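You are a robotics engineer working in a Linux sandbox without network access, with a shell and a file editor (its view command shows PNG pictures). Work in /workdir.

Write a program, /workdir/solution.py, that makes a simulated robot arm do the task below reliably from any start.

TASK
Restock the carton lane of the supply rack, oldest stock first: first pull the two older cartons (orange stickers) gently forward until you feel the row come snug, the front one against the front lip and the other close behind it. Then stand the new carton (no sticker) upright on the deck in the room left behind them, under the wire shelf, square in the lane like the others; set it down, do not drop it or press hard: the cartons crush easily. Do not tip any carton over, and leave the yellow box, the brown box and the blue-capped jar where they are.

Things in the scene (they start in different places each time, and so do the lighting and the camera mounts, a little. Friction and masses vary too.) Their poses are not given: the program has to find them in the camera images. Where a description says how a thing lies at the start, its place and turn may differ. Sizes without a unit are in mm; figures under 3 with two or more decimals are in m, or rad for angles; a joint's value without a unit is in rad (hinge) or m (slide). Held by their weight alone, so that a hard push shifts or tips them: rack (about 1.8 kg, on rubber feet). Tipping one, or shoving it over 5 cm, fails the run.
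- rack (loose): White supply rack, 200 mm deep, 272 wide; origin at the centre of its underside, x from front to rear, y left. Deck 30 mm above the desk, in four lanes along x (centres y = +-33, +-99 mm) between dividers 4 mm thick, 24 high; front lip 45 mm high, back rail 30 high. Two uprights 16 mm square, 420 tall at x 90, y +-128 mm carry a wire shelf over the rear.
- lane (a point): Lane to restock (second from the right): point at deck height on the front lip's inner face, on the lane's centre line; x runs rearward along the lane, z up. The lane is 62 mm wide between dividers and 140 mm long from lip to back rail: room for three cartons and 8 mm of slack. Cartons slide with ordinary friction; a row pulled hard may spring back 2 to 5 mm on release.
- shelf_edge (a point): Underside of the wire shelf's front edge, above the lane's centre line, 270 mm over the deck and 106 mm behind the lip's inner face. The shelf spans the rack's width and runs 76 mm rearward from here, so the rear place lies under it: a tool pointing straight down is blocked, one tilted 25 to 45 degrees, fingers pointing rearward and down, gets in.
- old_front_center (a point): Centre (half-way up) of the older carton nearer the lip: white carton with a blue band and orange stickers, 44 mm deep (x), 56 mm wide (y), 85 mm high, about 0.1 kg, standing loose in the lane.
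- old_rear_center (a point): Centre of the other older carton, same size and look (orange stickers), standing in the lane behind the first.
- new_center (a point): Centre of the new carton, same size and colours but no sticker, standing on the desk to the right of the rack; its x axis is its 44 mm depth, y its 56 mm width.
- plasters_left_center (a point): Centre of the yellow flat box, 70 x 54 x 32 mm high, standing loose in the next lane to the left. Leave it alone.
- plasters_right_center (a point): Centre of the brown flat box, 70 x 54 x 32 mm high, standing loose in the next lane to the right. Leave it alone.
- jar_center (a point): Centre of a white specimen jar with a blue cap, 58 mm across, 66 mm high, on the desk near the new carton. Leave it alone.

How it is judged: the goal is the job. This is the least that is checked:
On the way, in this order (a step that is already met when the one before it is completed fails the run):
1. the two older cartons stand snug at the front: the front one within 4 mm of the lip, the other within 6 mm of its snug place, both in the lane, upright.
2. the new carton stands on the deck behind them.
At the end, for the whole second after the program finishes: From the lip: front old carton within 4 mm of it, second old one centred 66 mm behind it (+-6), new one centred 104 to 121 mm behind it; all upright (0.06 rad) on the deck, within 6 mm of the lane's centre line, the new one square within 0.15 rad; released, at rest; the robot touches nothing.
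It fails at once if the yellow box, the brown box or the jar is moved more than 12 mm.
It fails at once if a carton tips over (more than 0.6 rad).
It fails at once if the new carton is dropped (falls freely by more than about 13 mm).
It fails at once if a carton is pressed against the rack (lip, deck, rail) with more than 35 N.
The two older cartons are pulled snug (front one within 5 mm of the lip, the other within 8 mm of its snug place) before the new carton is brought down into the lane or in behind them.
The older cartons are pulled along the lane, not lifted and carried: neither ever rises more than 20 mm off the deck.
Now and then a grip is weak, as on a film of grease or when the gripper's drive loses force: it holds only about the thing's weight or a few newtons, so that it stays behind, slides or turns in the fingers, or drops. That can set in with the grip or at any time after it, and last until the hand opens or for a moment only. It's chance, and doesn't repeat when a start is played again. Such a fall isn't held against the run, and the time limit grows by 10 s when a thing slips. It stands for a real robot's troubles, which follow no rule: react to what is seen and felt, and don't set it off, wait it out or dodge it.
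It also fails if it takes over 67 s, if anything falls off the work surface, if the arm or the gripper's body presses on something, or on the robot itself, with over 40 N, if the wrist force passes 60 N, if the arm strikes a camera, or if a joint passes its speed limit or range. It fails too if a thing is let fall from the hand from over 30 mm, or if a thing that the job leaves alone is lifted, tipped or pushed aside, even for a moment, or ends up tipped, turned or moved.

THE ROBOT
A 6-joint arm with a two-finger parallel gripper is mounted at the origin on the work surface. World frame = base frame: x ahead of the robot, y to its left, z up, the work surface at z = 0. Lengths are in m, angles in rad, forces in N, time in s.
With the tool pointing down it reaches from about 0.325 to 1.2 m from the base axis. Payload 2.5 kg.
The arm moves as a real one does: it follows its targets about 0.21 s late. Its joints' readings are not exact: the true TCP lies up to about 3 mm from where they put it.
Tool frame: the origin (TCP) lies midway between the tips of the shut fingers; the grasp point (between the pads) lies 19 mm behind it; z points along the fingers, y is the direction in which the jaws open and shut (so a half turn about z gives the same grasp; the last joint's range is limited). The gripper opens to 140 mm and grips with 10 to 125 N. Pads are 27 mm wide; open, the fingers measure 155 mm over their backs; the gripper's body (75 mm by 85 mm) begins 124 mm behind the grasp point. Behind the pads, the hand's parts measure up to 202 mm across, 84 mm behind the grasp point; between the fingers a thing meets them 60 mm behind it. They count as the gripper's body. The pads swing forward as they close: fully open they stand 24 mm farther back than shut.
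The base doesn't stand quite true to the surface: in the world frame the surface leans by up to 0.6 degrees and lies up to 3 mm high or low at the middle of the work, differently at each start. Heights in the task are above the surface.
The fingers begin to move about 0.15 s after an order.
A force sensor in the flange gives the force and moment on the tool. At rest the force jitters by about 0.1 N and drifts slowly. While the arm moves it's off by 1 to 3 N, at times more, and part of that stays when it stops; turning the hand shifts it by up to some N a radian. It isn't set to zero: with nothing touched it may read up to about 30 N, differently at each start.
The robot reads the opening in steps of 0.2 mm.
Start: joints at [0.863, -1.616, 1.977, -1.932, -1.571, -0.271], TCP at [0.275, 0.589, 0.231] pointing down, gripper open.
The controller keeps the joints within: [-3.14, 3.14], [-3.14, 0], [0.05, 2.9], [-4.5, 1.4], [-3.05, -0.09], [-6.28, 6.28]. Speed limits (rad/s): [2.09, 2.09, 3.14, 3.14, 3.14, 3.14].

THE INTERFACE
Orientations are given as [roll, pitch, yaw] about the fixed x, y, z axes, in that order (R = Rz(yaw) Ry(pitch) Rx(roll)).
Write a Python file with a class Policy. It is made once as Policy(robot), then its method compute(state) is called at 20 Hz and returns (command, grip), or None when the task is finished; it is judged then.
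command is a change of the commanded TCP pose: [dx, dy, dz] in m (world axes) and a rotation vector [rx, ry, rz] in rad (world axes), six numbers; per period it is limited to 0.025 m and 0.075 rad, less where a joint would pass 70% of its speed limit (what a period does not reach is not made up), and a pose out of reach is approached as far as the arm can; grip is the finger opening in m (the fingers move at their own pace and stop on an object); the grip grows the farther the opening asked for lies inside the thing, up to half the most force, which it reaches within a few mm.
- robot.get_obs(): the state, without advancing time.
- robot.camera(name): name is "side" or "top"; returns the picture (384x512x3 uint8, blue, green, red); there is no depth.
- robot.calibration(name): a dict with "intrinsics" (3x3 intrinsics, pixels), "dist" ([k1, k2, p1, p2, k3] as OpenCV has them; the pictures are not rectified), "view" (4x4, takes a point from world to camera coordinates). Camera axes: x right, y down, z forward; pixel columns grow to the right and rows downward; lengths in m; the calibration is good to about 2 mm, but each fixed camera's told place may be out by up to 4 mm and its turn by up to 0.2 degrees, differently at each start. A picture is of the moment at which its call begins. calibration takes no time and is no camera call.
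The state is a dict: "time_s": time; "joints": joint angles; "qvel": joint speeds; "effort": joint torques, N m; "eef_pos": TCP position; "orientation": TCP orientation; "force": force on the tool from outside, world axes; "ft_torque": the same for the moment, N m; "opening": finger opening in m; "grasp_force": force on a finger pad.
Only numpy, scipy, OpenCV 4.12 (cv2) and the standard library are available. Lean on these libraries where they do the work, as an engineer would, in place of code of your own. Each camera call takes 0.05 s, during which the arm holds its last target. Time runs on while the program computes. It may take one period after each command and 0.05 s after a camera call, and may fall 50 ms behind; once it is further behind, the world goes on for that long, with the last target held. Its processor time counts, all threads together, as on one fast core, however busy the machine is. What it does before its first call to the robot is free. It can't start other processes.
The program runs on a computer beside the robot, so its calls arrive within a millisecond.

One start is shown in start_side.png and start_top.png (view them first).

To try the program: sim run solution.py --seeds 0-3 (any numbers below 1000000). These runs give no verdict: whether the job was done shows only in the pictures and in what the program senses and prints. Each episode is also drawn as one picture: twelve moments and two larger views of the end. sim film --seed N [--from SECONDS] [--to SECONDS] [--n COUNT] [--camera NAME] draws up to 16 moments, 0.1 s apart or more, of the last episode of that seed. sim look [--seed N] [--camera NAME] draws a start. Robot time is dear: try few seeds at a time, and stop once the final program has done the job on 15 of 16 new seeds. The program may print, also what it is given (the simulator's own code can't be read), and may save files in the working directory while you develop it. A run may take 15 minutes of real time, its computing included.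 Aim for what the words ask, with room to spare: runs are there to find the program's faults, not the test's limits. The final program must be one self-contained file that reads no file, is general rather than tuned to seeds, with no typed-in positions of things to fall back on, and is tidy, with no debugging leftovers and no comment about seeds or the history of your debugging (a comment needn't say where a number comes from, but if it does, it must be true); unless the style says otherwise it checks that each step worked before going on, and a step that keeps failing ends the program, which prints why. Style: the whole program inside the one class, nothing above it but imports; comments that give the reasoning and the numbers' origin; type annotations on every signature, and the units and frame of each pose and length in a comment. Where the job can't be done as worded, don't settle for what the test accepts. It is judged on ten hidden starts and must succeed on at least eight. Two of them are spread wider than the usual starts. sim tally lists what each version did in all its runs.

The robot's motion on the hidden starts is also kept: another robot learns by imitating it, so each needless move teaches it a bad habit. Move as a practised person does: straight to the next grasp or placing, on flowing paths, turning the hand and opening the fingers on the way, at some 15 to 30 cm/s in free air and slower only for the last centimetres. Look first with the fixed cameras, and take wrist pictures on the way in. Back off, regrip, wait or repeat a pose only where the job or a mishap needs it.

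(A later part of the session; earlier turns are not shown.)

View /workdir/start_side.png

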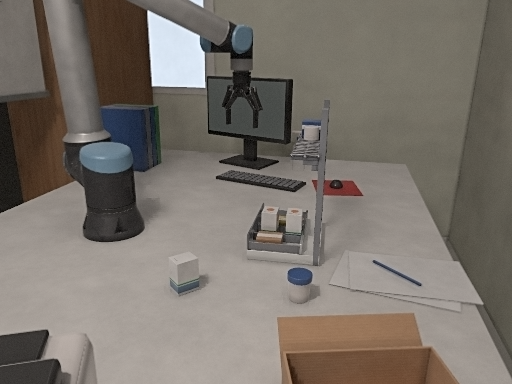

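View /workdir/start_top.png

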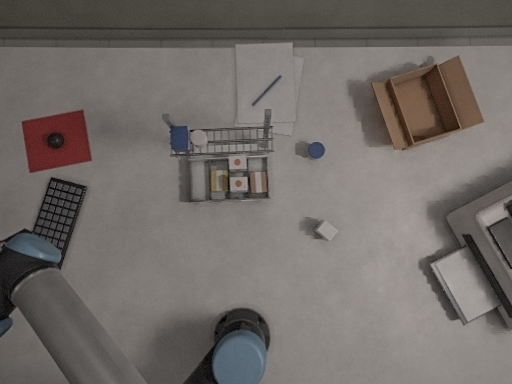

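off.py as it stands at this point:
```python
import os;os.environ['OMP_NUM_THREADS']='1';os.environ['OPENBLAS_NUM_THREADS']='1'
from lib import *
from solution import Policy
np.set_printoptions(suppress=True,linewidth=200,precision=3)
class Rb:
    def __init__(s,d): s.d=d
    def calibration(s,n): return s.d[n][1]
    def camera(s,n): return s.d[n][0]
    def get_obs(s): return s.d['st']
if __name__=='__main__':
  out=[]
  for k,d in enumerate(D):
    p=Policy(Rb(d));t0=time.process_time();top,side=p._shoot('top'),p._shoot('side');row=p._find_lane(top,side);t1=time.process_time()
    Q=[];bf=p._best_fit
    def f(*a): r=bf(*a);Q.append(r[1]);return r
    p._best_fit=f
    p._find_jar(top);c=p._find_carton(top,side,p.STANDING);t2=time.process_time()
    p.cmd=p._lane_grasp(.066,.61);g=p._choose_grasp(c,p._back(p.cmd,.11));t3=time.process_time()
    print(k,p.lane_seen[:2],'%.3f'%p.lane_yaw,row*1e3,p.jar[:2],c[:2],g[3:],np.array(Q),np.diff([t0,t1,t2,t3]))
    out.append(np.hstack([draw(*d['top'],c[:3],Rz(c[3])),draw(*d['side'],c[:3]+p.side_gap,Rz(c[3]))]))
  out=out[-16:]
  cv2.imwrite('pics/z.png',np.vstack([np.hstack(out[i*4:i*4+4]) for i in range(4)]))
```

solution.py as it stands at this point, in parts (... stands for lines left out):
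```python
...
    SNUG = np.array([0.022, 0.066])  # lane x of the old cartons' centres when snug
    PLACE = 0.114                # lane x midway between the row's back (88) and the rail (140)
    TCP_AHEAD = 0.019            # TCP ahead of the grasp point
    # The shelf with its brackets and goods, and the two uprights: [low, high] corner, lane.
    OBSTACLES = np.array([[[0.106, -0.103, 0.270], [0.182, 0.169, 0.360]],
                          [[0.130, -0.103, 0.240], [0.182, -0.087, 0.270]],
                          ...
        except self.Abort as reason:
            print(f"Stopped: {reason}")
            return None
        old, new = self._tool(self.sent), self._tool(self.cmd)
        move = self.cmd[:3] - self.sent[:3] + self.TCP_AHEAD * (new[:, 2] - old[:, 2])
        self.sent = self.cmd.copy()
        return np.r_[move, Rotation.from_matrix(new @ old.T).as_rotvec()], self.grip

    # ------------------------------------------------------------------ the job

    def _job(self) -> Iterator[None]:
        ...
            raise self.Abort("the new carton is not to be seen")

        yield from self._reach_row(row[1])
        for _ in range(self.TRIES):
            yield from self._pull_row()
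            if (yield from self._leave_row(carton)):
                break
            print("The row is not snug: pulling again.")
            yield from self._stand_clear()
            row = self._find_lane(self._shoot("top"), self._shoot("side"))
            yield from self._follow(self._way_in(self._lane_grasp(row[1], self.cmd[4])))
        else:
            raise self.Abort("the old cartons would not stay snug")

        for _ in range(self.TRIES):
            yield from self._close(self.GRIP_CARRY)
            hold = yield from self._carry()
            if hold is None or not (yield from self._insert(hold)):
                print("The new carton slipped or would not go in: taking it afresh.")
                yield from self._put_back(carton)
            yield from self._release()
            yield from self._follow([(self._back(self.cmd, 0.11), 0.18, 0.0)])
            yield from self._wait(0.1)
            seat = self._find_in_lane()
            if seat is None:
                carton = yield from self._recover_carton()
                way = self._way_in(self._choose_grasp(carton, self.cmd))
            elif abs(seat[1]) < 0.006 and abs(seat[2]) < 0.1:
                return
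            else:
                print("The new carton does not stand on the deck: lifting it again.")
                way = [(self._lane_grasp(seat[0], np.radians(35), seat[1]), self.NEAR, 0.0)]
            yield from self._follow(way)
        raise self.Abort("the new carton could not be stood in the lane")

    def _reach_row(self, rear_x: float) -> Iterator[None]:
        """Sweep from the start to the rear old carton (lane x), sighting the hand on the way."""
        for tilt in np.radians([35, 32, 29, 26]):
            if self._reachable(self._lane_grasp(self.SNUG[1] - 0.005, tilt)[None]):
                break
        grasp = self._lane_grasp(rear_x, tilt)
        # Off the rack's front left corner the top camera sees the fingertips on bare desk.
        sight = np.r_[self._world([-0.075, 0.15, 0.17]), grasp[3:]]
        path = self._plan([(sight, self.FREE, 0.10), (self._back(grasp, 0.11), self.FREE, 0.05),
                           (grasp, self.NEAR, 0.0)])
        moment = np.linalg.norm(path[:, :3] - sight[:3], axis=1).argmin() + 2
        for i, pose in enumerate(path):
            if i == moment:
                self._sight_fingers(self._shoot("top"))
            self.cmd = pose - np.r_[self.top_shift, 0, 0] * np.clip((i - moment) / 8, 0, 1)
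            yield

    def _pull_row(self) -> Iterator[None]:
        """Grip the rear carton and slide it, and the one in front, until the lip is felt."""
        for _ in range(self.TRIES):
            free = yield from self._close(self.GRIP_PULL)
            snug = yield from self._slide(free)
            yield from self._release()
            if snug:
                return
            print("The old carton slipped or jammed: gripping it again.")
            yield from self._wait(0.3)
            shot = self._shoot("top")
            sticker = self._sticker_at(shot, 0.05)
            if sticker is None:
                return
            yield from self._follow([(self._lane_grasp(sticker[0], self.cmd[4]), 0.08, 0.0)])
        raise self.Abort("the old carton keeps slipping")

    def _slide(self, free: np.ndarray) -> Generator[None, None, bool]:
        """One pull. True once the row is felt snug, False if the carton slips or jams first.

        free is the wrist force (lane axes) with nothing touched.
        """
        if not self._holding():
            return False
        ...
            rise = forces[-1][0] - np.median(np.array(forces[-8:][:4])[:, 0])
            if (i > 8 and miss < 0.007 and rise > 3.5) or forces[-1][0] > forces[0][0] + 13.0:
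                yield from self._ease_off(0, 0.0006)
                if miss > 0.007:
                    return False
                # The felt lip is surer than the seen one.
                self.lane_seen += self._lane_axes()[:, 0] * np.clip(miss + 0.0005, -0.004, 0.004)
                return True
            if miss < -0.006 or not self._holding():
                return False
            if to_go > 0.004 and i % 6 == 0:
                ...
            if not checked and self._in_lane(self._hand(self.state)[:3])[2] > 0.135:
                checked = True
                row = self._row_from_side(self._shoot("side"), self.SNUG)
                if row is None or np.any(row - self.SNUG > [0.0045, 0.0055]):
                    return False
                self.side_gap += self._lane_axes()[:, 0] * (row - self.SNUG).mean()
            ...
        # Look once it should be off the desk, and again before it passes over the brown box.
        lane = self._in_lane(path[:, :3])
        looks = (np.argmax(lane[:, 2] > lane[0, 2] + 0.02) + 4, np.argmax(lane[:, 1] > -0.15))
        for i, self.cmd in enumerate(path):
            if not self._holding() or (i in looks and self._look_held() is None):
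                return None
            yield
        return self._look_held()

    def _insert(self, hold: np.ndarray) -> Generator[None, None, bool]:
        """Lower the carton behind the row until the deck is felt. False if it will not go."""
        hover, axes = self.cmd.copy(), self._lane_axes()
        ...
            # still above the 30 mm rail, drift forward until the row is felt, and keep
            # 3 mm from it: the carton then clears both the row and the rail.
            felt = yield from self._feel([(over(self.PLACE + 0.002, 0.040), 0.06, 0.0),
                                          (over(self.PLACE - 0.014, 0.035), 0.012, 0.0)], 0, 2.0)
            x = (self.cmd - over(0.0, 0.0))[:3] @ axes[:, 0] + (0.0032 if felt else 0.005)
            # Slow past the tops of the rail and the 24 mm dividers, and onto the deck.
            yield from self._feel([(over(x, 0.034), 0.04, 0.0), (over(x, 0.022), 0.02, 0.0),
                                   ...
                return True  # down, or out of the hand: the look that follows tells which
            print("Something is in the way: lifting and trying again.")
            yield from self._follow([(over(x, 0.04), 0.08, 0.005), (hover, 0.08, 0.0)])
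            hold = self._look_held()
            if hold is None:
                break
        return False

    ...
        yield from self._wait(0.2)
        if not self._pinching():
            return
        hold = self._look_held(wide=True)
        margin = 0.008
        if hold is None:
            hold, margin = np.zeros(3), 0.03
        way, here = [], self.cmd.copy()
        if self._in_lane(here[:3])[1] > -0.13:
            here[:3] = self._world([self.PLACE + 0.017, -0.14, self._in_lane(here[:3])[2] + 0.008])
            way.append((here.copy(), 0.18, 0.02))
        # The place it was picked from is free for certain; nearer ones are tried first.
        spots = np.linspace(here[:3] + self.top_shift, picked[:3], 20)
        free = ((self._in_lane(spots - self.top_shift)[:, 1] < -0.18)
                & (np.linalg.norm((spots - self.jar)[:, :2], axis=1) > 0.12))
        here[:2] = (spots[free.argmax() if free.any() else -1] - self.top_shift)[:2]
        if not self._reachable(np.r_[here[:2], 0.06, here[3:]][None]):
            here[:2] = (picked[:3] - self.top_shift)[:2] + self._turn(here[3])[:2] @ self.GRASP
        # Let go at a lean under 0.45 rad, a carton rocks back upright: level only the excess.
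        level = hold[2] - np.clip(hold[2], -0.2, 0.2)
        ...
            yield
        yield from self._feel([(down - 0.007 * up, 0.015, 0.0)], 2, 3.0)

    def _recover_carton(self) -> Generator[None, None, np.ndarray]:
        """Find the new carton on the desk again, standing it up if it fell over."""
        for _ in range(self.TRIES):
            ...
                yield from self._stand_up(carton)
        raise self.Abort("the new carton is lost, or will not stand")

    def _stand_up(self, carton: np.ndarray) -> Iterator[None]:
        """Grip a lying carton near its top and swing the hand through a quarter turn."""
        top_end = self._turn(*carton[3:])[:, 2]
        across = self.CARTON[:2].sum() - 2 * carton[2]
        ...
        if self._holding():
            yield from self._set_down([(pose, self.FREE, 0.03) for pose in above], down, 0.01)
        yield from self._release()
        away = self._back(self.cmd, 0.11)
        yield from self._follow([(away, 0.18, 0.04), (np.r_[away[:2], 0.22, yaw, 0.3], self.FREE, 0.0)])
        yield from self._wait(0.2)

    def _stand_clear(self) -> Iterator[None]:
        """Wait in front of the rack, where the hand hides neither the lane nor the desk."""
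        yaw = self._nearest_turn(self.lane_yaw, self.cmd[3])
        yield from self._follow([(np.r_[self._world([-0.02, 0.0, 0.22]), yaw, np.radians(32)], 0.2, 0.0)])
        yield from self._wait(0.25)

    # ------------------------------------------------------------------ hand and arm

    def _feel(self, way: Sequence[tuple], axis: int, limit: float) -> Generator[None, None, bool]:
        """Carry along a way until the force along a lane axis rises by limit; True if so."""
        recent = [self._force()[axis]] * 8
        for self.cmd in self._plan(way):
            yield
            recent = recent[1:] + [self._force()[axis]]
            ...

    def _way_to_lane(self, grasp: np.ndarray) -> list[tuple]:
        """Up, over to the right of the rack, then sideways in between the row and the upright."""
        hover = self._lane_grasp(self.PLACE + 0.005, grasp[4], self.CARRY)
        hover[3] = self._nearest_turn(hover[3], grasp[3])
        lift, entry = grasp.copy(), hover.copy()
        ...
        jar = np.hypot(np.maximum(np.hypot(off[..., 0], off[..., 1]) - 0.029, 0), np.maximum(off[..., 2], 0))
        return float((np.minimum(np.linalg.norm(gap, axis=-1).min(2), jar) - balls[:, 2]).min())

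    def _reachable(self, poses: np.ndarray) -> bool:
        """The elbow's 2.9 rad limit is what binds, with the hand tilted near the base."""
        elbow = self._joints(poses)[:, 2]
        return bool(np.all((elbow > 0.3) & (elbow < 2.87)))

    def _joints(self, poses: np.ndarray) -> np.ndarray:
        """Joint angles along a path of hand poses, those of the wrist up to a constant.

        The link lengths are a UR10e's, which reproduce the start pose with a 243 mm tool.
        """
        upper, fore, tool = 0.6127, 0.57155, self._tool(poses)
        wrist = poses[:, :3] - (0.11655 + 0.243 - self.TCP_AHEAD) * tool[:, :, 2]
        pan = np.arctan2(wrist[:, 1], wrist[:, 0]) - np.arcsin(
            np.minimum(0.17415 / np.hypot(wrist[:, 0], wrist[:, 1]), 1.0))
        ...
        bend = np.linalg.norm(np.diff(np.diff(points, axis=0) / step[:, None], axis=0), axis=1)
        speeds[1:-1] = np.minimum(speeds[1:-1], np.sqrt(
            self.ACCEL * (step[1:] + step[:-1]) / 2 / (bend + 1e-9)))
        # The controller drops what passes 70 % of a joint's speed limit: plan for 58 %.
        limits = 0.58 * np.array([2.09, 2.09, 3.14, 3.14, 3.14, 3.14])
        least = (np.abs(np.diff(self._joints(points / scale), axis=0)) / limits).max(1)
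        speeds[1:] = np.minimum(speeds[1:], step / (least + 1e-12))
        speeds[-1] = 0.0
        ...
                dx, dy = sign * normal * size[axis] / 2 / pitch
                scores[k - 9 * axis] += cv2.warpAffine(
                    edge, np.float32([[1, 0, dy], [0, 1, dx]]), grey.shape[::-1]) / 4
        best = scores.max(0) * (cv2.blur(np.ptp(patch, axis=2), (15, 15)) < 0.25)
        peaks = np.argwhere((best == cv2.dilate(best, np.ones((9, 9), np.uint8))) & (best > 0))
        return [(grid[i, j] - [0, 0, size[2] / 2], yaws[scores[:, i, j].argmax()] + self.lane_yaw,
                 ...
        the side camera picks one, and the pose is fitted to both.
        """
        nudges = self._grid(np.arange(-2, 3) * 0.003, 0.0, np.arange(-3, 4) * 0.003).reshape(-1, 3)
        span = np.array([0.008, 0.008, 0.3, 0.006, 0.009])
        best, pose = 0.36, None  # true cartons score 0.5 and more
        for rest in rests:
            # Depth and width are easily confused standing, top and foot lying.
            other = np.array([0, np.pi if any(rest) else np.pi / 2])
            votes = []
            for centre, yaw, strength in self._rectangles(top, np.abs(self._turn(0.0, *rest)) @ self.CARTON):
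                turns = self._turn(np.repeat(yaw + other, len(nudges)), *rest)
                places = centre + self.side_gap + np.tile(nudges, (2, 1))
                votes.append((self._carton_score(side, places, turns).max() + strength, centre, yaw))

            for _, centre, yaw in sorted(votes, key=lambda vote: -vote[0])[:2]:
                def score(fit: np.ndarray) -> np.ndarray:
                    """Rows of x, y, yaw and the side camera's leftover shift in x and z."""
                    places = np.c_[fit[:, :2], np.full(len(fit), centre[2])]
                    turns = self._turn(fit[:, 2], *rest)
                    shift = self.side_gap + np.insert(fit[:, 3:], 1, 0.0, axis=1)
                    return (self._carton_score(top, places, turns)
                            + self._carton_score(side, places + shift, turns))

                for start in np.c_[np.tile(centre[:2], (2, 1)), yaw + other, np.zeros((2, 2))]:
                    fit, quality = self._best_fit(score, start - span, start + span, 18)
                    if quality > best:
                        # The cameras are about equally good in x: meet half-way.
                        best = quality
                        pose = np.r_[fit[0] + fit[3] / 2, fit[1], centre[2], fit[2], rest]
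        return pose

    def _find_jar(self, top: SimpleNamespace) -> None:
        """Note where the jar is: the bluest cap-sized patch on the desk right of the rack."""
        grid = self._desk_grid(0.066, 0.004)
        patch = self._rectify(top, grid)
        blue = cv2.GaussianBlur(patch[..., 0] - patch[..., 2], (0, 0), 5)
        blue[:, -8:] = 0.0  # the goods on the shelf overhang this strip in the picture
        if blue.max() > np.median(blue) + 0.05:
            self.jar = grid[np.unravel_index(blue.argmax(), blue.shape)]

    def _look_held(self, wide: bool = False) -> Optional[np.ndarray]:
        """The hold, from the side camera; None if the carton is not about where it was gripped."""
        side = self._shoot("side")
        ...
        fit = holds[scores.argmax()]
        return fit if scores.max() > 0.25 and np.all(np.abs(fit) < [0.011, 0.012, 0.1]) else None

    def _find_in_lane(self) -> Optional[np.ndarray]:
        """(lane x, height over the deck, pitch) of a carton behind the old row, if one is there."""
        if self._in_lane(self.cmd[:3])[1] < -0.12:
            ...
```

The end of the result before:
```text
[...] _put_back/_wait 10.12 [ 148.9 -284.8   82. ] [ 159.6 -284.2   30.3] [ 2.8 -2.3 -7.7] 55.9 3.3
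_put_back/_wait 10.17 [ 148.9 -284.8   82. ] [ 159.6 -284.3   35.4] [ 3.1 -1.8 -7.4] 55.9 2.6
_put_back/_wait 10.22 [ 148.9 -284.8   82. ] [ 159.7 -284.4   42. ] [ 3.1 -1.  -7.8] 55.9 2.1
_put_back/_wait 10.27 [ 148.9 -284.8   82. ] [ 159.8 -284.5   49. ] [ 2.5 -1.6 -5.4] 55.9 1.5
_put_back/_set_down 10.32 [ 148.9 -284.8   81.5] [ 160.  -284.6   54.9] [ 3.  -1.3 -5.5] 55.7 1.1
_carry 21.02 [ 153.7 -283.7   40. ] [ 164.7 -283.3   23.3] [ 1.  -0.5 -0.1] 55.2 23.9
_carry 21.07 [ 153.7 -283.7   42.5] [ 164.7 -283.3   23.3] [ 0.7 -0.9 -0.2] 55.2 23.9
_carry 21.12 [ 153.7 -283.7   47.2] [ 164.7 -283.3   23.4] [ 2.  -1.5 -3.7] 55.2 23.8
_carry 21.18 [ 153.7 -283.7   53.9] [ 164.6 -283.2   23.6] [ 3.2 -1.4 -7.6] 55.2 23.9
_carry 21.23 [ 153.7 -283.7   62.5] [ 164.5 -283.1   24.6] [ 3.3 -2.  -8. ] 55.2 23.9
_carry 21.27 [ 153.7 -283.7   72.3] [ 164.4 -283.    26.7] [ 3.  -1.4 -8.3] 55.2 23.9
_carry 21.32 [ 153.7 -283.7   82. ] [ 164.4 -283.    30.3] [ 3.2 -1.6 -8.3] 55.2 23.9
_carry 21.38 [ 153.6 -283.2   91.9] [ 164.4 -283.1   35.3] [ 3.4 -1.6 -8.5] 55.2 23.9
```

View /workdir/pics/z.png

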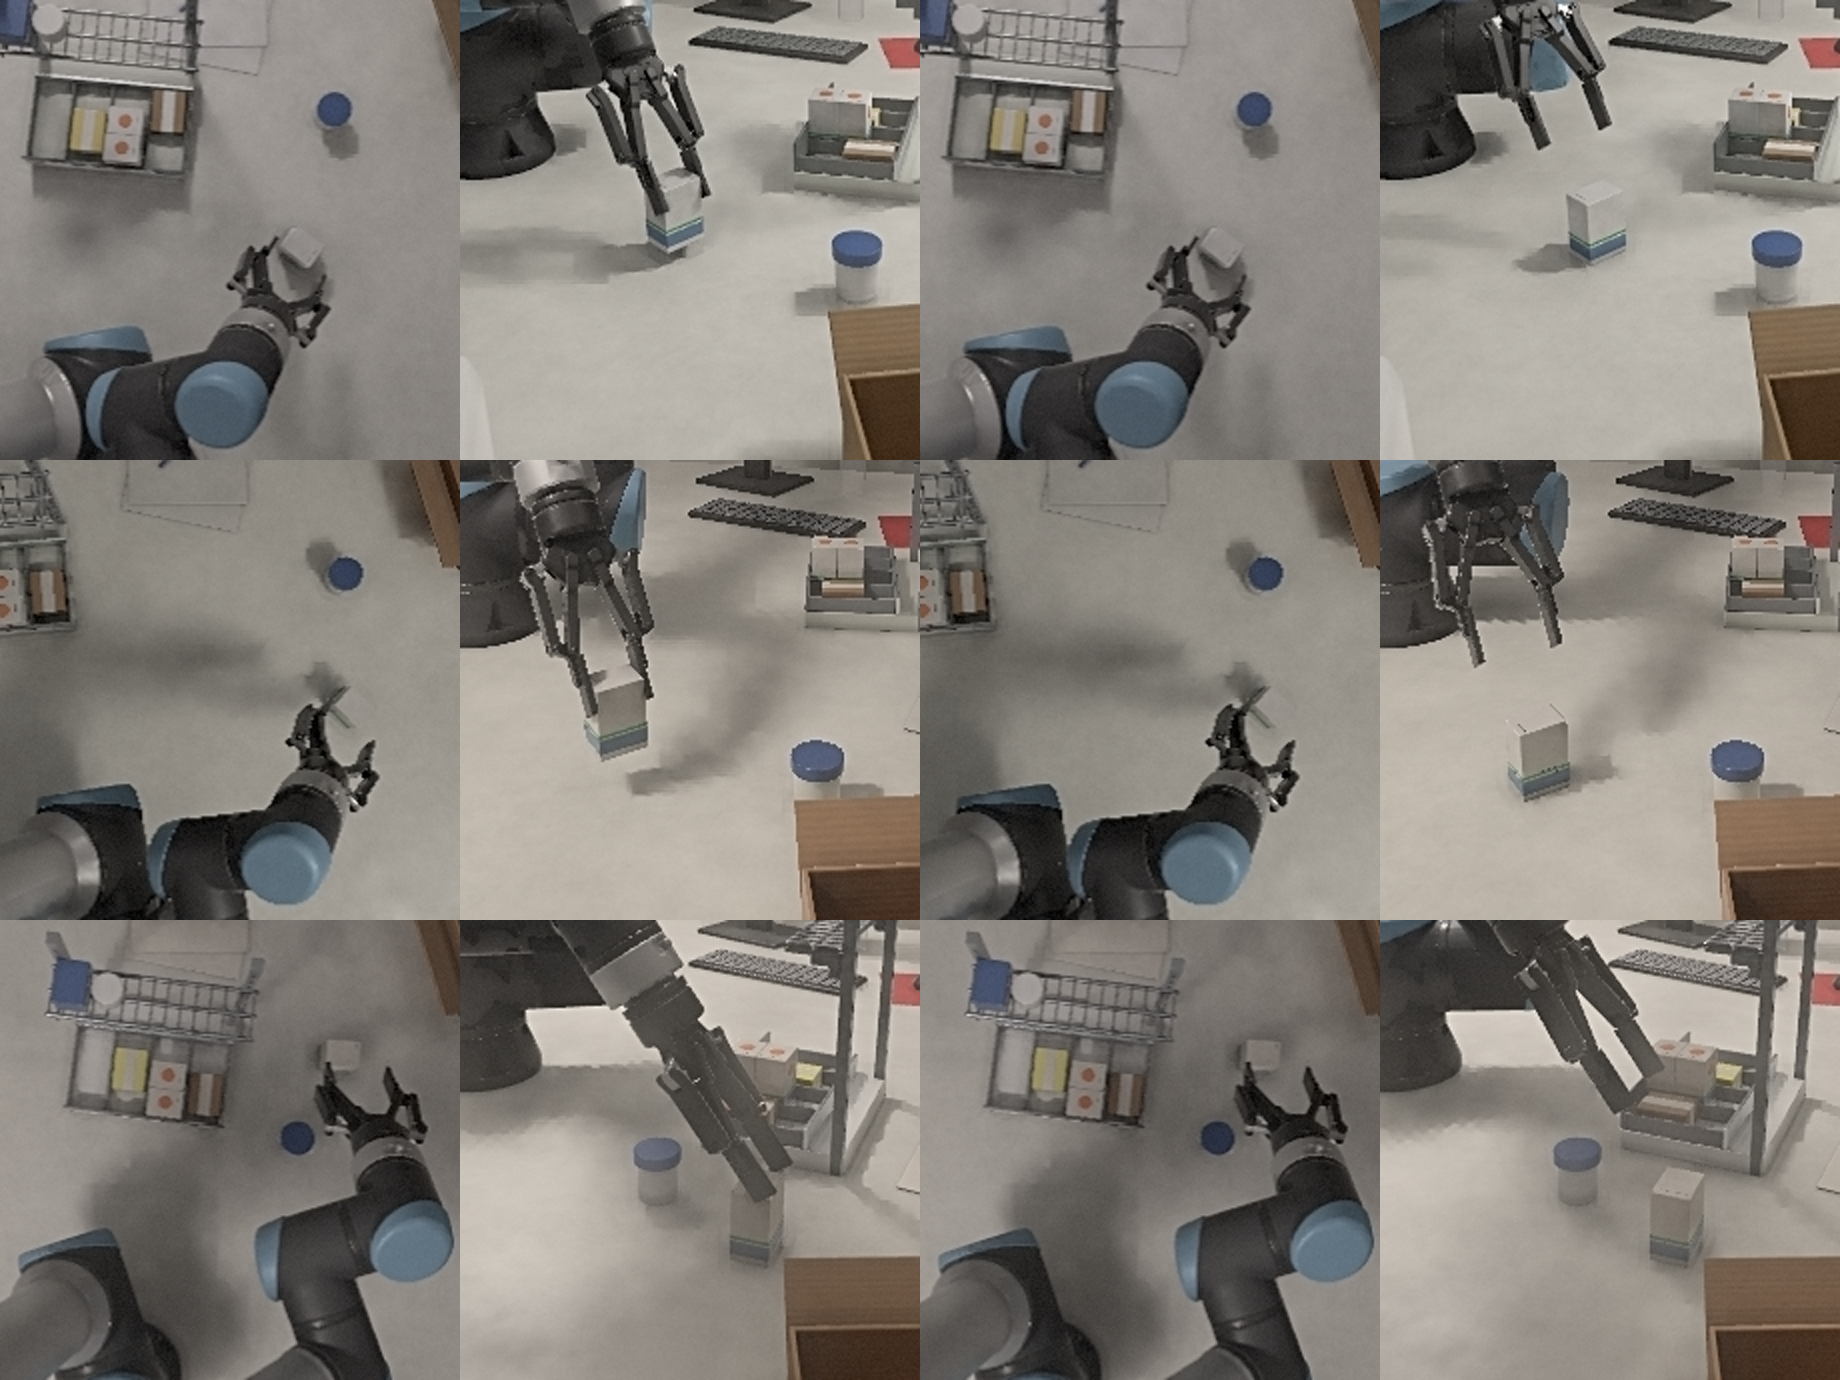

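```bash
cd /workdir; cat > e2.py <<'E'
exec(open('ed.py').read())
cut("        old, new = self._tool(self.sent)","    # ------------------------------------------------------------------ the job",'''        # The controller drops what exceeds its limits, so send no more and owe the rest.
        step = self.cmd - self.sent
        turns = np.abs(np.diff(self._joints(np.array([self.sent, self.cmd])), axis=0)[0])
        step /= max(1.0, np.linalg.norm(step[:3]) / 0.022, np.linalg.norm(step[3:]) / 0.072,
                    (turns / (0.64 * self.JOINT_SPEEDS * self.DT)).max())
        old, new = self._tool(self.sent), self._tool(self.sent + step)
        self.sent = self.sent + step
        move = step[:3] + self.TCP_AHEAD * (new[:, 2] - old[:, 2])
        return np.r_[move, Rotation.from_matrix(new @ old.T).as_rotvec()], float(self.grip)

''')
rep("    DT = 0.05\n","    DT = 0.05\n    JOINT_SPEEDS = np.array([2.09, 2.09, 3.14, 3.14, 3.14, 3.14])  # the controller allows 70 %\n")
rep("""        # The controller drops what passes 70 % of a joint's speed limit: plan for 58 %.
        limits = 0.58 * np.array([2.09, 2.09, 3.14, 3.14, 3.14, 3.14])
""","""        limits = 0.58 * self.JOINT_SPEEDS
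""")
cut("        for _ in range(self.TRIES):\n            yield from self._close(self.GRIP_CARRY)","    def _slide(",'''        for _ in range(self.TRIES):
            yield from self._close(self.GRIP_CARRY)
            hold = yield from self._carry()
            if hold is None or not (yield from self._insert(hold)):
                print("The new carton slipped or would not go in: taking it afresh.")
                yield from self._put_back(carton)
            left_at = self.cmd.copy()
            yield from self._release()
            yield from self._follow([(self._back(self.cmd, 0.11), 0.18, 0.0)])
            yield from self._wait(0.1)
            seat = self._find_in_lane()
            if seat is None:
                carton = yield from self._recover_carton(left_at)
                way = self._way_in(self._choose_grasp(carton, self.cmd))
            elif abs(seat[1]) < 0.007 and abs(seat[2]) < 0.12:
                return
            else:
                print("The new carton does not stand on the deck: lifting it again.")
                way = [(self._lane_grasp(seat[0], self.cmd[4], seat[1]), self.NEAR, 0.0)]
            yield from self._follow(way)
        raise self.Abort("the new carton could not be stood in the lane")

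    def _reach_row(self, rear_x: float) -> Iterator[None]:
        """Sweep from the start to the rear old carton (lane x), sighting the hand on the way."""
        for tilt in np.radians([35, 32, 29, 26]):
            pulled = self._lane_grasp(self.SNUG[1] - 0.008, tilt)
            if self._reachable(np.array([pulled, self._back(pulled, 0.11)])):
                break
        grasp = self._lane_grasp(rear_x, tilt)
        # Passing the rack's front left corner, the fingertips show against bare desk.
        for x in np.arange(-0.05, 0.05, 0.01):
            sight = np.r_[self._world([x, 0.24, 0.17]), grasp[3:]]
            if self._reachable(np.linspace(sight, self._back(grasp, 0.11), 8)):
                break
        path = self._plan([(sight, self.FREE, 0.10), (self._back(grasp, 0.11), self.FREE, 0.05),
                           (grasp, self.NEAR, 0.0)])
        moment = np.linalg.norm(path[:, :3] - sight[:3], axis=1).argmin() + 4  # the arm's lag
        for i, pose in enumerate(path):
            if i == moment:
                self._sight_fingers(self._shoot("top"))
            self.cmd = pose - np.r_[self.top_shift, 0, 0] * np.clip((i - moment) / 8, 0, 1)
            yield

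    def _pull_row(self) -> Iterator[None]:
        """Grip the rear carton and slide it, and the one in front, until the lip is felt."""
        for _ in range(self.TRIES):
            free = yield from self._close(self.GRIP_PULL)
            snug = yield from self._slide(free)
            yield from self._release()
            if snug:
                return
            yield from self._wait(0.3)  # a leaning carton rocks back
            sticker = self._sticker_at(self._shoot("top"), 0.05)
            # A weak grip gives way before the lip is felt, even with the row home.
            if sticker is None or sticker[0] < self.SNUG[1] + 0.001:
                return
            print("The old carton slipped or jammed: gripping it again.")
            yield from self._follow([(self._lane_grasp(sticker[0], self.cmd[4]), 0.08, 0.0)])
        raise self.Abort("the old carton keeps slipping")

''')
cut("                if miss > 0.007:\n","            if miss < -0.006","                return miss < 0.007\n")
rep("row - self.SNUG > [0.0045, 0.0055]","row - self.SNUG > [0.005, 0.006]")
cut("        for i, self.cmd in enumerate(path):\n            if not self._holding() or","    def _insert",'''        before = np.zeros(3)
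        for i, self.cmd in enumerate(path):
            if i in looks:
                before = self._look_held()
            if not (self._holding() and self._sits_well(before)):
                return None
            yield
        hold = self._look_held()
        if not self._sits_well(hold):
            return None
        # Two looks that agree are averaged: a pixel is 3 mm.
        return (hold + before) / 2 if np.abs(hold - before)[:2].max() < 0.006 else hold

    @staticmethod
    def _sits_well(hold: Optional[np.ndarray]) -> bool:
        """Whether a hold leaves the pads and the carton's foot their room in the rack."""
        return hold is not None and bool(np.all(np.abs(hold) < [0.0105, 0.0125, 0.1]))

''')
rep("over(self.PLACE - 0.014, 0.035)","over(self.PLACE - 0.013, 0.035)")
rep("(0.0032 if felt else 0.005)","(0.0032 if felt else 0.0045)")
rep("""            if hold is None:
                break""","""            if not self._sits_well(hold):
                break""")
rep("hold = self._look_held(wide=True)","hold = self._look_held()")
rep("self.PLACE + 0.005, grasp[4]","self.PLACE + 0.0045, grasp[4]")
cut("        if self._in_lane(here[:3])[1] > -0.13:","        # The place it was picked",'''        if self._in_lane(here[:3])[1] > -0.13:
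            # Out the way it came, raised by what the carton has sunk, as far as the shelf lets.
            for rise in np.linspace(max(-hold[1], 0.0) + 0.004, 0.0, 6):
                here[2] = self.cmd[2] + rise
                if self._clearance(here[None]) > 0.004:
                    break
            way.append((here.copy(), 0.1, 0.01))
            here[:3] = self._world([self.PLACE + 0.017, -0.14, self._in_lane(here[:3])[2]])
            way.append((here.copy(), 0.18, 0.02))
''')
cut("    def _recover_carton","    def _stand_up",'''    def _recover_carton(self, left_at: np.ndarray) -> Generator[None, None, np.ndarray]:
        """Find the new carton on the desk again, standing it up if it fell over.

        left_at is the hand pose at which the fingers let go: mostly it stands right there.
        """
        for _ in range(self.TRIES):
            if self._in_lane(left_at[:3])[1] < -0.13:
                centre = left_at[:3] + self.top_shift - self._turn(left_at[3]) @ self.GRASP
                guess = np.r_[centre[:2], self.CARTON[2] / 2, left_at[3], 0.0, 0.0]
                quality, carton = self._fit_carton(self._shoot("top"), self._shoot("side"), guess, 0.02)
                if quality > 0.48:
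                    return carton
            # The black fingers would outvote the faint carton in a search of the whole desk.
            yield from self._stand_clear()
            carton = self._find_carton(self._shoot("top"), self._shoot("side"),
                                       self.STANDING + self.LYING)
            if carton is None:
                raise self.Abort("the new carton fell where it cannot be found")
            if not carton[4:].any():
                return carton
            print("The new carton lies on its side: standing it up.")
            left_at = yield from self._stand_up(carton)
        raise self.Abort("the new carton will not stand")

''')
rep('''    def _stand_up(self, carton: np.ndarray) -> Iterator[None]:
        """Grip a lying carton near its top and swing the hand through a quarter turn."""''',
'''    def _stand_up(self, carton: np.ndarray) -> Generator[None, None, np.ndarray]:
        """Grip a lying carton near its top and swing the hand through a quarter turn.

        Returns the hand pose of a usual grasp on the carton where it should now stand.
        """''')
cut("        away = self._back(self.cmd, 0.11)","    # ------------------------------------------------------------------ hand and arm",'''        away = self._back(self.cmd, 0.11)
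        yield from self._follow([(away, 0.18, 0.03),
                                 (np.r_[away[:2], 0.2, yaw, 0.0], self.FREE, 0.0)])
        yield from self._wait(0.2)
        yaw += np.pi / 2 * (across < 0.05)
        return np.r_[down[:3] + self._turn(yaw) @ self.GRASP, yaw, 0.0]

    def _stand_clear(self) -> Iterator[None]:
        """Wait left of the lane, where the hand hides neither the lane nor the desk."""
        turned = [self._nearest_turn(self.lane_yaw, self.cmd[3]), np.radians(22)]
        front = np.r_[self._world([0.02, min(self._in_lane(self.cmd[:3])[1], 0.0), 0.19]), turned]
        aside = np.r_[self._world([0.02, 0.15, 0.19]), turned]
        yield from self._follow([(front, self.FREE, 0.06), (aside, self.FREE, 0.0)])
        yield from self._wait(0.2)

''')
cut("    def _reachable","    def _joints",'''    def _reachable(self, poses: np.ndarray) -> bool:
        """Tilted near the base, the hand folds the elbow towards its 2.9 rad limit and brings
        the wrist towards the 174 mm circle around the base axis that it cannot enter."""
        elbow = self._joints(poses)[:, 2]
        wrist = poses[:, :2] - self.WRIST * self._tool(poses)[:, :2, 2]
        return bool(np.all((elbow > 0.3) & (elbow < 2.88) & (np.hypot(*wrist.T) > 0.21)))

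''')
rep("(0.11655 + 0.243 - self.TCP_AHEAD) * tool","self.WRIST * tool")
rep("which reproduce the start pose with a 243 mm tool.","which reproduce the start pose from its joints.")
rep("    # The shelf with","    WRIST = 0.3406               # wrist centre behind the grasp point, from the start pose\n    # The shelf with")
rep("""        best = scores.max(0) * (cv2.blur(np.ptp(patch, axis=2), (9, 9)) < 0.35)
""".replace("(9, 9)) < 0.35","(15, 15)) < 0.25"),"""        # Not on brown cardboard, not on the jar, and not under the arm by the base.
        best = (scores.max(0) * (cv2.blur(patch[..., 2] - patch[..., 0], (15, 15)) < 0.25)
                * (np.linalg.norm((grid - self.jar)[..., :2], axis=-1) > 0.045)
                * (np.linalg.norm(grid[..., :2], axis=-1) > 0.33))
""")
cut("        span = np.array([0.008, 0.008, 0.3","    def _find_jar",'''        fits = []
        for rest in rests:
            # Depth and width are easily confused standing, top and foot lying.
            other = np.array([0, np.pi if any(rest) else np.pi / 2])
            votes = []
            size = np.abs(self._turn(0.0, *rest)) @ self.CARTON
            for centre, yaw, strength in self._rectangles(top, size):
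                turns = self._turn(np.repeat(yaw + other, len(nudges)), *rest)
                places = centre + self.side_gap + np.tile(nudges, (2, 1))
                votes.append((self._carton_score(side, places, turns).max() + strength, centre, yaw))
            fits += [self._fit_carton(top, side, np.r_[centre, yaw + turn, rest], 0.008)
                     for _, centre, yaw in sorted(votes, key=lambda vote: -vote[0])[:2]
                     for turn in other]
        quality, pose = max(fits, key=lambda fit: fit[0], default=(0.0, None))
        return pose if quality > 0.38 else None  # a carton in plain view scores 0.5 to 0.8

    def _fit_carton(self, top: SimpleNamespace, side: SimpleNamespace, guess: np.ndarray,
                    reach: float) -> tuple[float, np.ndarray]:
        """(score, pose) of the carton on the desk within reach of a guessed pose."""
        def score(fit: np.ndarray) -> np.ndarray:
            """Rows of x, y, yaw and the side camera's leftover shift in x and z."""
            places = np.c_[fit[:, :2], np.full(len(fit), guess[2])]
            turns = self._turn(fit[:, 2], *guess[4:])
            shift = self.side_gap + np.insert(fit[:, 3:], 1, 0.0, axis=1)
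            return (self._carton_score(top, places, turns)
                    + self._carton_score(side, places + shift, turns))

        start, span = np.r_[guess[:2], guess[3], 0, 0], np.array([reach, reach, 0.3, 0.006, 0.009])
        fit, quality = self._best_fit(score, start - span, start + span, 10 + round(1000 * reach))
        # The cameras are about equally good in x: meet half-way.
        return quality, np.r_[fit[0] + fit[3] / 2, fit[1], guess[2], fit[2], guess[4:]]

''')
cut("    def _look_held","    def _find_in_lane",'''    def _look_held(self) -> Optional[np.ndarray]:
        """The hold, from the side camera; None if no carton shows in or just under the hand."""
        side = self._shoot("side")
        heading = self._turn(side.hand[3])
        origin = side.hand[:3] + self.top_shift + self.side_gap - heading @ self.GRASP
        # Only shifts across the line of sight can be seen, so those are what is fitted.
        across = np.cross(origin - side.eye, [0, 0, 1])
        axes = np.array([across / np.linalg.norm(across), [0, 0, 1]])

        def score(fit: np.ndarray) -> np.ndarray:
            return self._carton_score(side, origin + fit[:, :2] @ axes,
                                      self._turn(side.hand[3], fit[:, 2]), half=-1)

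        # Pitch is measured to 0.06 rad only: upright is assumed unless a lean fits far better.
        fit = np.zeros(3)
        for steps in (np.arange(-12, 13, 2) * 0.001, np.arange(-2, 3) * 0.0007):
            fits = fit + self._grid(steps, steps, 0.0).reshape(-1, 3)
            scores = score(fits)
            fit, quality = fits[scores.argmax()], scores.max()
        if quality < 0.34 or np.abs(fit).max() > 0.009:
            slid, better = self._best_fit(score, [-0.025, -0.04, -0.6], [0.025, 0.012, 0.6], 30)
            if better > quality + 0.06:
                fit, quality = slid, better
        return fit * [axes[0] @ heading[:, 0], 1, 1] if quality > 0.2 else None

''')
save()
E
python3 e2.py; python3 off.py | cut -c1-140
cat > off2.py <<'E'
from off import *
import sys
# replay held looks from logs, also with the hand pose falsified to imitate slides
for f in sorted(glob.glob('logs/*.pk')):
    d=pickle.load(open(f,'rb'));T={round(st['time_s'],2):w for w,st,c,g in d['L']}
    for n,st,im in d['pics']:
        w=T.get(round(st['time_s'],2),'')
        if n=='side' and st['grasp_force']>5 and st['time_s']>8:
            o=[]
            for dz in (0,.016,.025):
                s2=dict(st);s2['eef_pos']=st['eef_pos']+[0,0,dz]
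                p=Policy(Rb({'st':s2,'side':(im,d['calib']['side']),'top':(im,d['calib']['top'])}));p.__dict__.update(d['a'])
                t0=time.process_time();h=p._look_held();o.append((None if h is None else (h*1e3).round().tolist(),p._sits_well(h),round(time.process_time()-t0,3)))
            print(f[5:9],'%.1f'%st['time_s'],*o)
E
python3 off2.py
```

```text
0 [0.483 0.002] -0.147 [ 42.57  105.362] [ 0.608 -0.331] [ 0.45  -0.386] [-0.314  0.611] [0.697 0.555 0.164 0.204] [0.034 0.218 0.001]
1 [0.482 0.025] -0.118 [ 40.086 100.377] [ 0.641 -0.268] [ 0.474 -0.217] [-0.094  0.611] [0.681 0.503 0.218 0.166] [0.03  0.216 0.001]
2 [0.5  0.21] 0.185 [ 34.09  104.609] [ 0.636 -0.257] [ 0.469 -0.327] [-0.312  0.611] [0.508 0.614 0.293 0.294] [0.029 0.211 0.001]
3 [0.49  0.073] 0.054 [ 33.022 111.664] [ 0.454 -0.298] [ 0.652 -0.196] [-0.198  0.611] [0.812 0.539 0.318 0.315] [0.029 0.212 0.001]
4 [0.491 0.006] -0.122 [ 38.839 111.825] [ 0.481 -0.303] [ 0.577 -0.396] [-1.004  0.611] [0.512 0.404 0.178 0.18 ] [0.03  0.218 0.001]
5 [0.416 0.065] -0.052 [30.851 94.176] [ 0.307 -0.422] [ 0.574 -0.365] [-0.764  0.611] [0.448 0.512 0.516 0.668] [0.029 0.214 0.001]
6 [0.518 0.047] -0.071 [ 34.267 111.162] [ 0.621 -0.302] [ 0.385 -0.252] [-0.652  0.559] [0.702 0.521 0.278 0.288] [0.029 0.202 0.001]
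7 [0.454 0.051] -0.013 [ 47.41  110.275] [ 0.606 -0.283] [ 0.406 -0.251] [-0.409  0.611] [0.587 0.721 0.319 0.289] [0.028 0.205 0.001]
8 [0.511 0.2  ] 0.126 [43.804 95.426] [ 0.614 -0.359] [ 0.384 -0.373] [-0.792  0.611] [0.627 0.513 0.289 0.252] [0.029 0.209 0.001]
9 [ 0.433 -0.08 ] 0.120 [40.792 93.23 ] [ 0.416 -0.243] [ 0.601 -0.247] [0.138 0.611] [0.699 0.546 0.234 0.229] [0.029 0.215 0.001]
10 [ 0.443 -0.052] -0.100 [ 38.086 102.304] [ 0.413 -0.278] [ 0.551 -0.349] [-0.062  0.611] [0.538 0.421 0.25  0.209] [0.029 0.219 0.001]
11 [0.417 0.173] -0.139 [ 33.504 116.005] [ 0.438 -0.375] [ 0.564 -0.423] [-0.809  0.611] [0.564 0.409 0.304 0.296] [0.029 0.213 0.001]
12 [0.552 0.04 ] -0.085 [ 35.189 113.471] [ 0.435 -0.247] [ 0.694 -0.183] [0.114 0.611] [0.79  0.566 0.475 0.451] [0.029 0.208 0.001]
13 [0.508 0.008] -0.057 [ 31.408 114.45 ] [ 0.636 -0.272] [ 0.401 -0.373] [-0.294  0.611] [0.614 0.463 0.269 0.224] [0.03  0.212 0.001]
14 [0.456 0.095] 0.154 [ 41.441 105.271] [ 0.591 -0.386] [ 0.376 -0.347] [-0.467  0.611] [0.678 0.478 0.241 0.264] [0.03  0.217 0.001]
15 [0.442 0.039] -0.134 [ 38.831 102.915] [ 0.616 -0.291] [ 0.372 -0.375] [-0.436  0.611] [0.669 0.518 0.255 0.251] [0.029 0.217 0.001]
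0486 11.0 ([0.0, 7.0, 0.0], True, 0.028) ([0.0, -9.0, 0.0], True, 0.027) ([-0.0, -25.0, -154.0], False, 0.027)
0486 12.3 ([-2.0, -1.0, 0.0], True, 0.003) ([-2.0, -17.0, -5.0], False, 0.026) ([-2.0, -26.0, -11.0], False, 0.027)
0486 13.3 ([-1.0, -1.0, 0.0], True, 0.003) ([-0.0, -17.0, 49.0], False, 0.025) ([-0.0, -26.0, 43.0], False, 0.026)
2198 21.4 ([2.0, -3.0, 0.0], True, 0.027) ([3.0, -20.0, 77.0], False, 0.025) ([3.0, -29.0, 77.0], False, 0.025)
2198 22.1 ([2.0, -3.0, 0.0], True, 0.025) ([2.0, 5.0, 0.0], True, 0.025) ([2.0, -4.0, 0.0], True, 0.025)
2198 23.1 ([1.0, -4.0, 0.0], True, 0.003) ([2.0, -20.0, 29.0], False, 0.025) ([2.0, -29.0, 37.0], False, 0.025)
2618 10.3 ([4.0, -3.0, 0.0], True, 0.003) ([4.0, -19.0, -5.0], False, 0.025) ([4.0, -28.0, -16.0], False, 0.025)
2618 12.2 ([5.0, 0.0, 0.0], True, 0.003) ([5.0, -16.0, -11.0], False, 0.024) ([5.0, -25.0, -10.0], False, 0.024)
2618 13.1 ([1.0, 0.0, 0.0], True, 0.004) ([2.0, -16.0, 24.0], False, 0.023) ([2.0, -25.0, 24.0], False, 0.025)
2618 15.5 ([1.0, 1.0, 0.0], True, 0.004) ([1.0, -16.0, -1.0], False, 0.023) ([1.0, -24.0, 4.0], False, 0.025)
2629 10.4 ([3.0, -6.0, 0.0], True, 0.005) ([3.0, -22.0, -10.0], False, 0.025) ([3.0, -31.0, -11.0], False, 0.026)
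2629 11.6 ([4.0, -6.0, 0.0], True, 0.005) ([5.0, -22.0, 31.0], False, 0.024) ([7.0, -31.0, 114.0], False, 0.026)
2629 12.4 ([4.0, -5.0, 0.0], True, 0.004) ([5.0, -22.0, 29.0], False, 0.024) ([6.0, -31.0, 36.0], False, 0.026)
2765 10.3 ([4.0, -5.0, 0.0], True, 0.003) ([4.0, -21.0, 21.0], False, 0.024) ([4.0, -30.0, 19.0], False, 0.024)
2765 10.6 ([4.0, -4.0, 0.0], True, 0.002) ([4.0, -20.0, 36.0], False, 0.024) ([4.0, -29.0, 31.0], False, 0.024)
2765 23.9 ([13.0, -12.0, 2.0], False, 0.024) ([13.0, -28.0, 2.0], False, 0.024) ([13.0, -37.0, 2.0], False, 0.024)
2765 24.2 ([13.0, -12.0, 8.0], False, 0.024) ([14.0, -28.0, 9.0], False, 0.025) ([14.0, -37.0, 9.0], False, 0.024)
2765 37.2 ([3.0, -4.0, 0.0], True, 0.002) ([3.0, -20.0, -4.0], False, 0.024) ([3.0, -29.0, -4.0], False, 0.024)
2765 38.4 ([3.0, -3.0, 0.0], True, 0.002) ([3.0, -20.0, 3.0], False, 0.024) ([3.0, -29.0, 3.0], False, 0.024)
2765 39.3 ([1.0, -3.0, 0.0], True, 0.002) ([1.0, -19.0, -16.0], False, 0.023) ([1.0, -28.0, -11.0], False, 0.024)
3040 9.8 ([2.0, 0.0, 0.0], True, 0.003) ([2.0, -16.0, -43.0], False, 0.026) ([2.0, -25.0, -51.0], False, 0.025)
3040 10.9 ([1.0, -1.0, 0.0], True, 0.025) ([1.0, -17.0, -24.0], False, 0.025) ([1.0, -26.0, -24.0], False, 0.025)
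3040 11.8 ([0.0, -1.0, 0.0], True, 0.002) ([1.0, -17.0, 21.0], False, 0.023) ([1.0, -26.0, 21.0], False, 0.023)
5732 11.2 ([3.0, -5.0, 0.0], True, 0.003) ([3.0, -21.0, -43.0], False, 0.025) ([3.0, -30.0, 0.0], False, 0.025)
5732 11.9 ([3.0, -9.0, 0.0], True, 0.002) ([2.0, -24.0, -59.0], False, 0.025) ([2.0, -33.0, -53.0], False, 0.024)
5732 12.8 ([3.0, -7.0, 0.0], True, 0.002) ([3.0, -24.0, 3.0], False, 0.024) ([4.0, -33.0, -17.0], False, 0.026)
5860 10.6 ([-2.0, 0.0, 0.0], True, 0.002) ([-2.0, -16.0, 53.0], False, 0.024) ([-2.0, -25.0, 54.0], False, 0.023)
5860 11.0 ([-3.0, 0.0, 0.0], True, 0.004) ([-4.0, -16.0, -48.0], False, 0.023) ([-4.0, -25.0, -55.0], False, 0.025)
5860 11.9 ([-3.0, -1.0, 0.0], True, 0.005) ([-3.0, -16.0, 83.0], False, 0.023) ([-3.0, -25.0, 84.0], False, 0.025)
6899 15.0 ([2.0, -2.0, 0.0], True, 0.009) ([2.0, -11.0, 0.0], True, 0.026) ([2.0, -28.0, -134.0], False, 0.026)
6899 15.2 ([2.0, -1.0, 0.0], True, 0.005) ([2.0, -19.0, -176.0], False, 0.024) ([2.0, -28.0, -176.0], False, 0.026)
7246 10.2 ([2.0, -5.0, 0.0], True, 0.005) ([1.0, -19.0, -159.0], False, 0.026) ([3.0, -30.0, 41.0], False, 0.028)
7246 11.6 ([2.0, -5.0, 0.0], True, 0.029) ([2.0, -22.0, -41.0], False, 0.029) ([2.0, -31.0, -48.0], False, 0.028)
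7246 12.5 ([1.0, -5.0, 0.0], True, 0.005) ([2.0, -21.0, 38.0], False, 0.025) ([2.0, -30.0, 31.0], False, 0.027)
7329 9.8 ([-1.0, 3.0, 0.0], True, 0.007) ([-1.0, -13.0, 0.0], False, 0.026) ([1.0, -23.0, 89.0], False, 0.027)
7329 10.5 ([0.0, 1.0, 0.0], True, 0.005) ([-1.0, -13.0, 0.0], False, 0.024) ([0.0, -24.0, 13.0], False, 0.026)
7329 11.4 ([0.0, -1.0, 0.0], True, 0.005) ([-1.0, -17.0, -14.0], False, 0.024) ([-1.0, -26.0, -17.0], False, 0.026)
8012 10.6 ([3.0, 0.0, 0.0], True, 0.01) ([3.0, -16.0, 7.0], False, 0.027) ([3.0, -25.0, 7.0], False, 0.027)
8012 12.5 ([1.0, -1.0, 0.0], True, 0.005) ([1.0, -16.0, -31.0], False, 0.025) ([1.0, -25.0, -31.0], False, 0.028)
8012 13.4 ([0.0, 1.0, 0.0], True, 0.005) ([1.0, -15.0, 15.0], False, 0.025) ([-1.0, -24.0, -10.0], False, 0.028)
```

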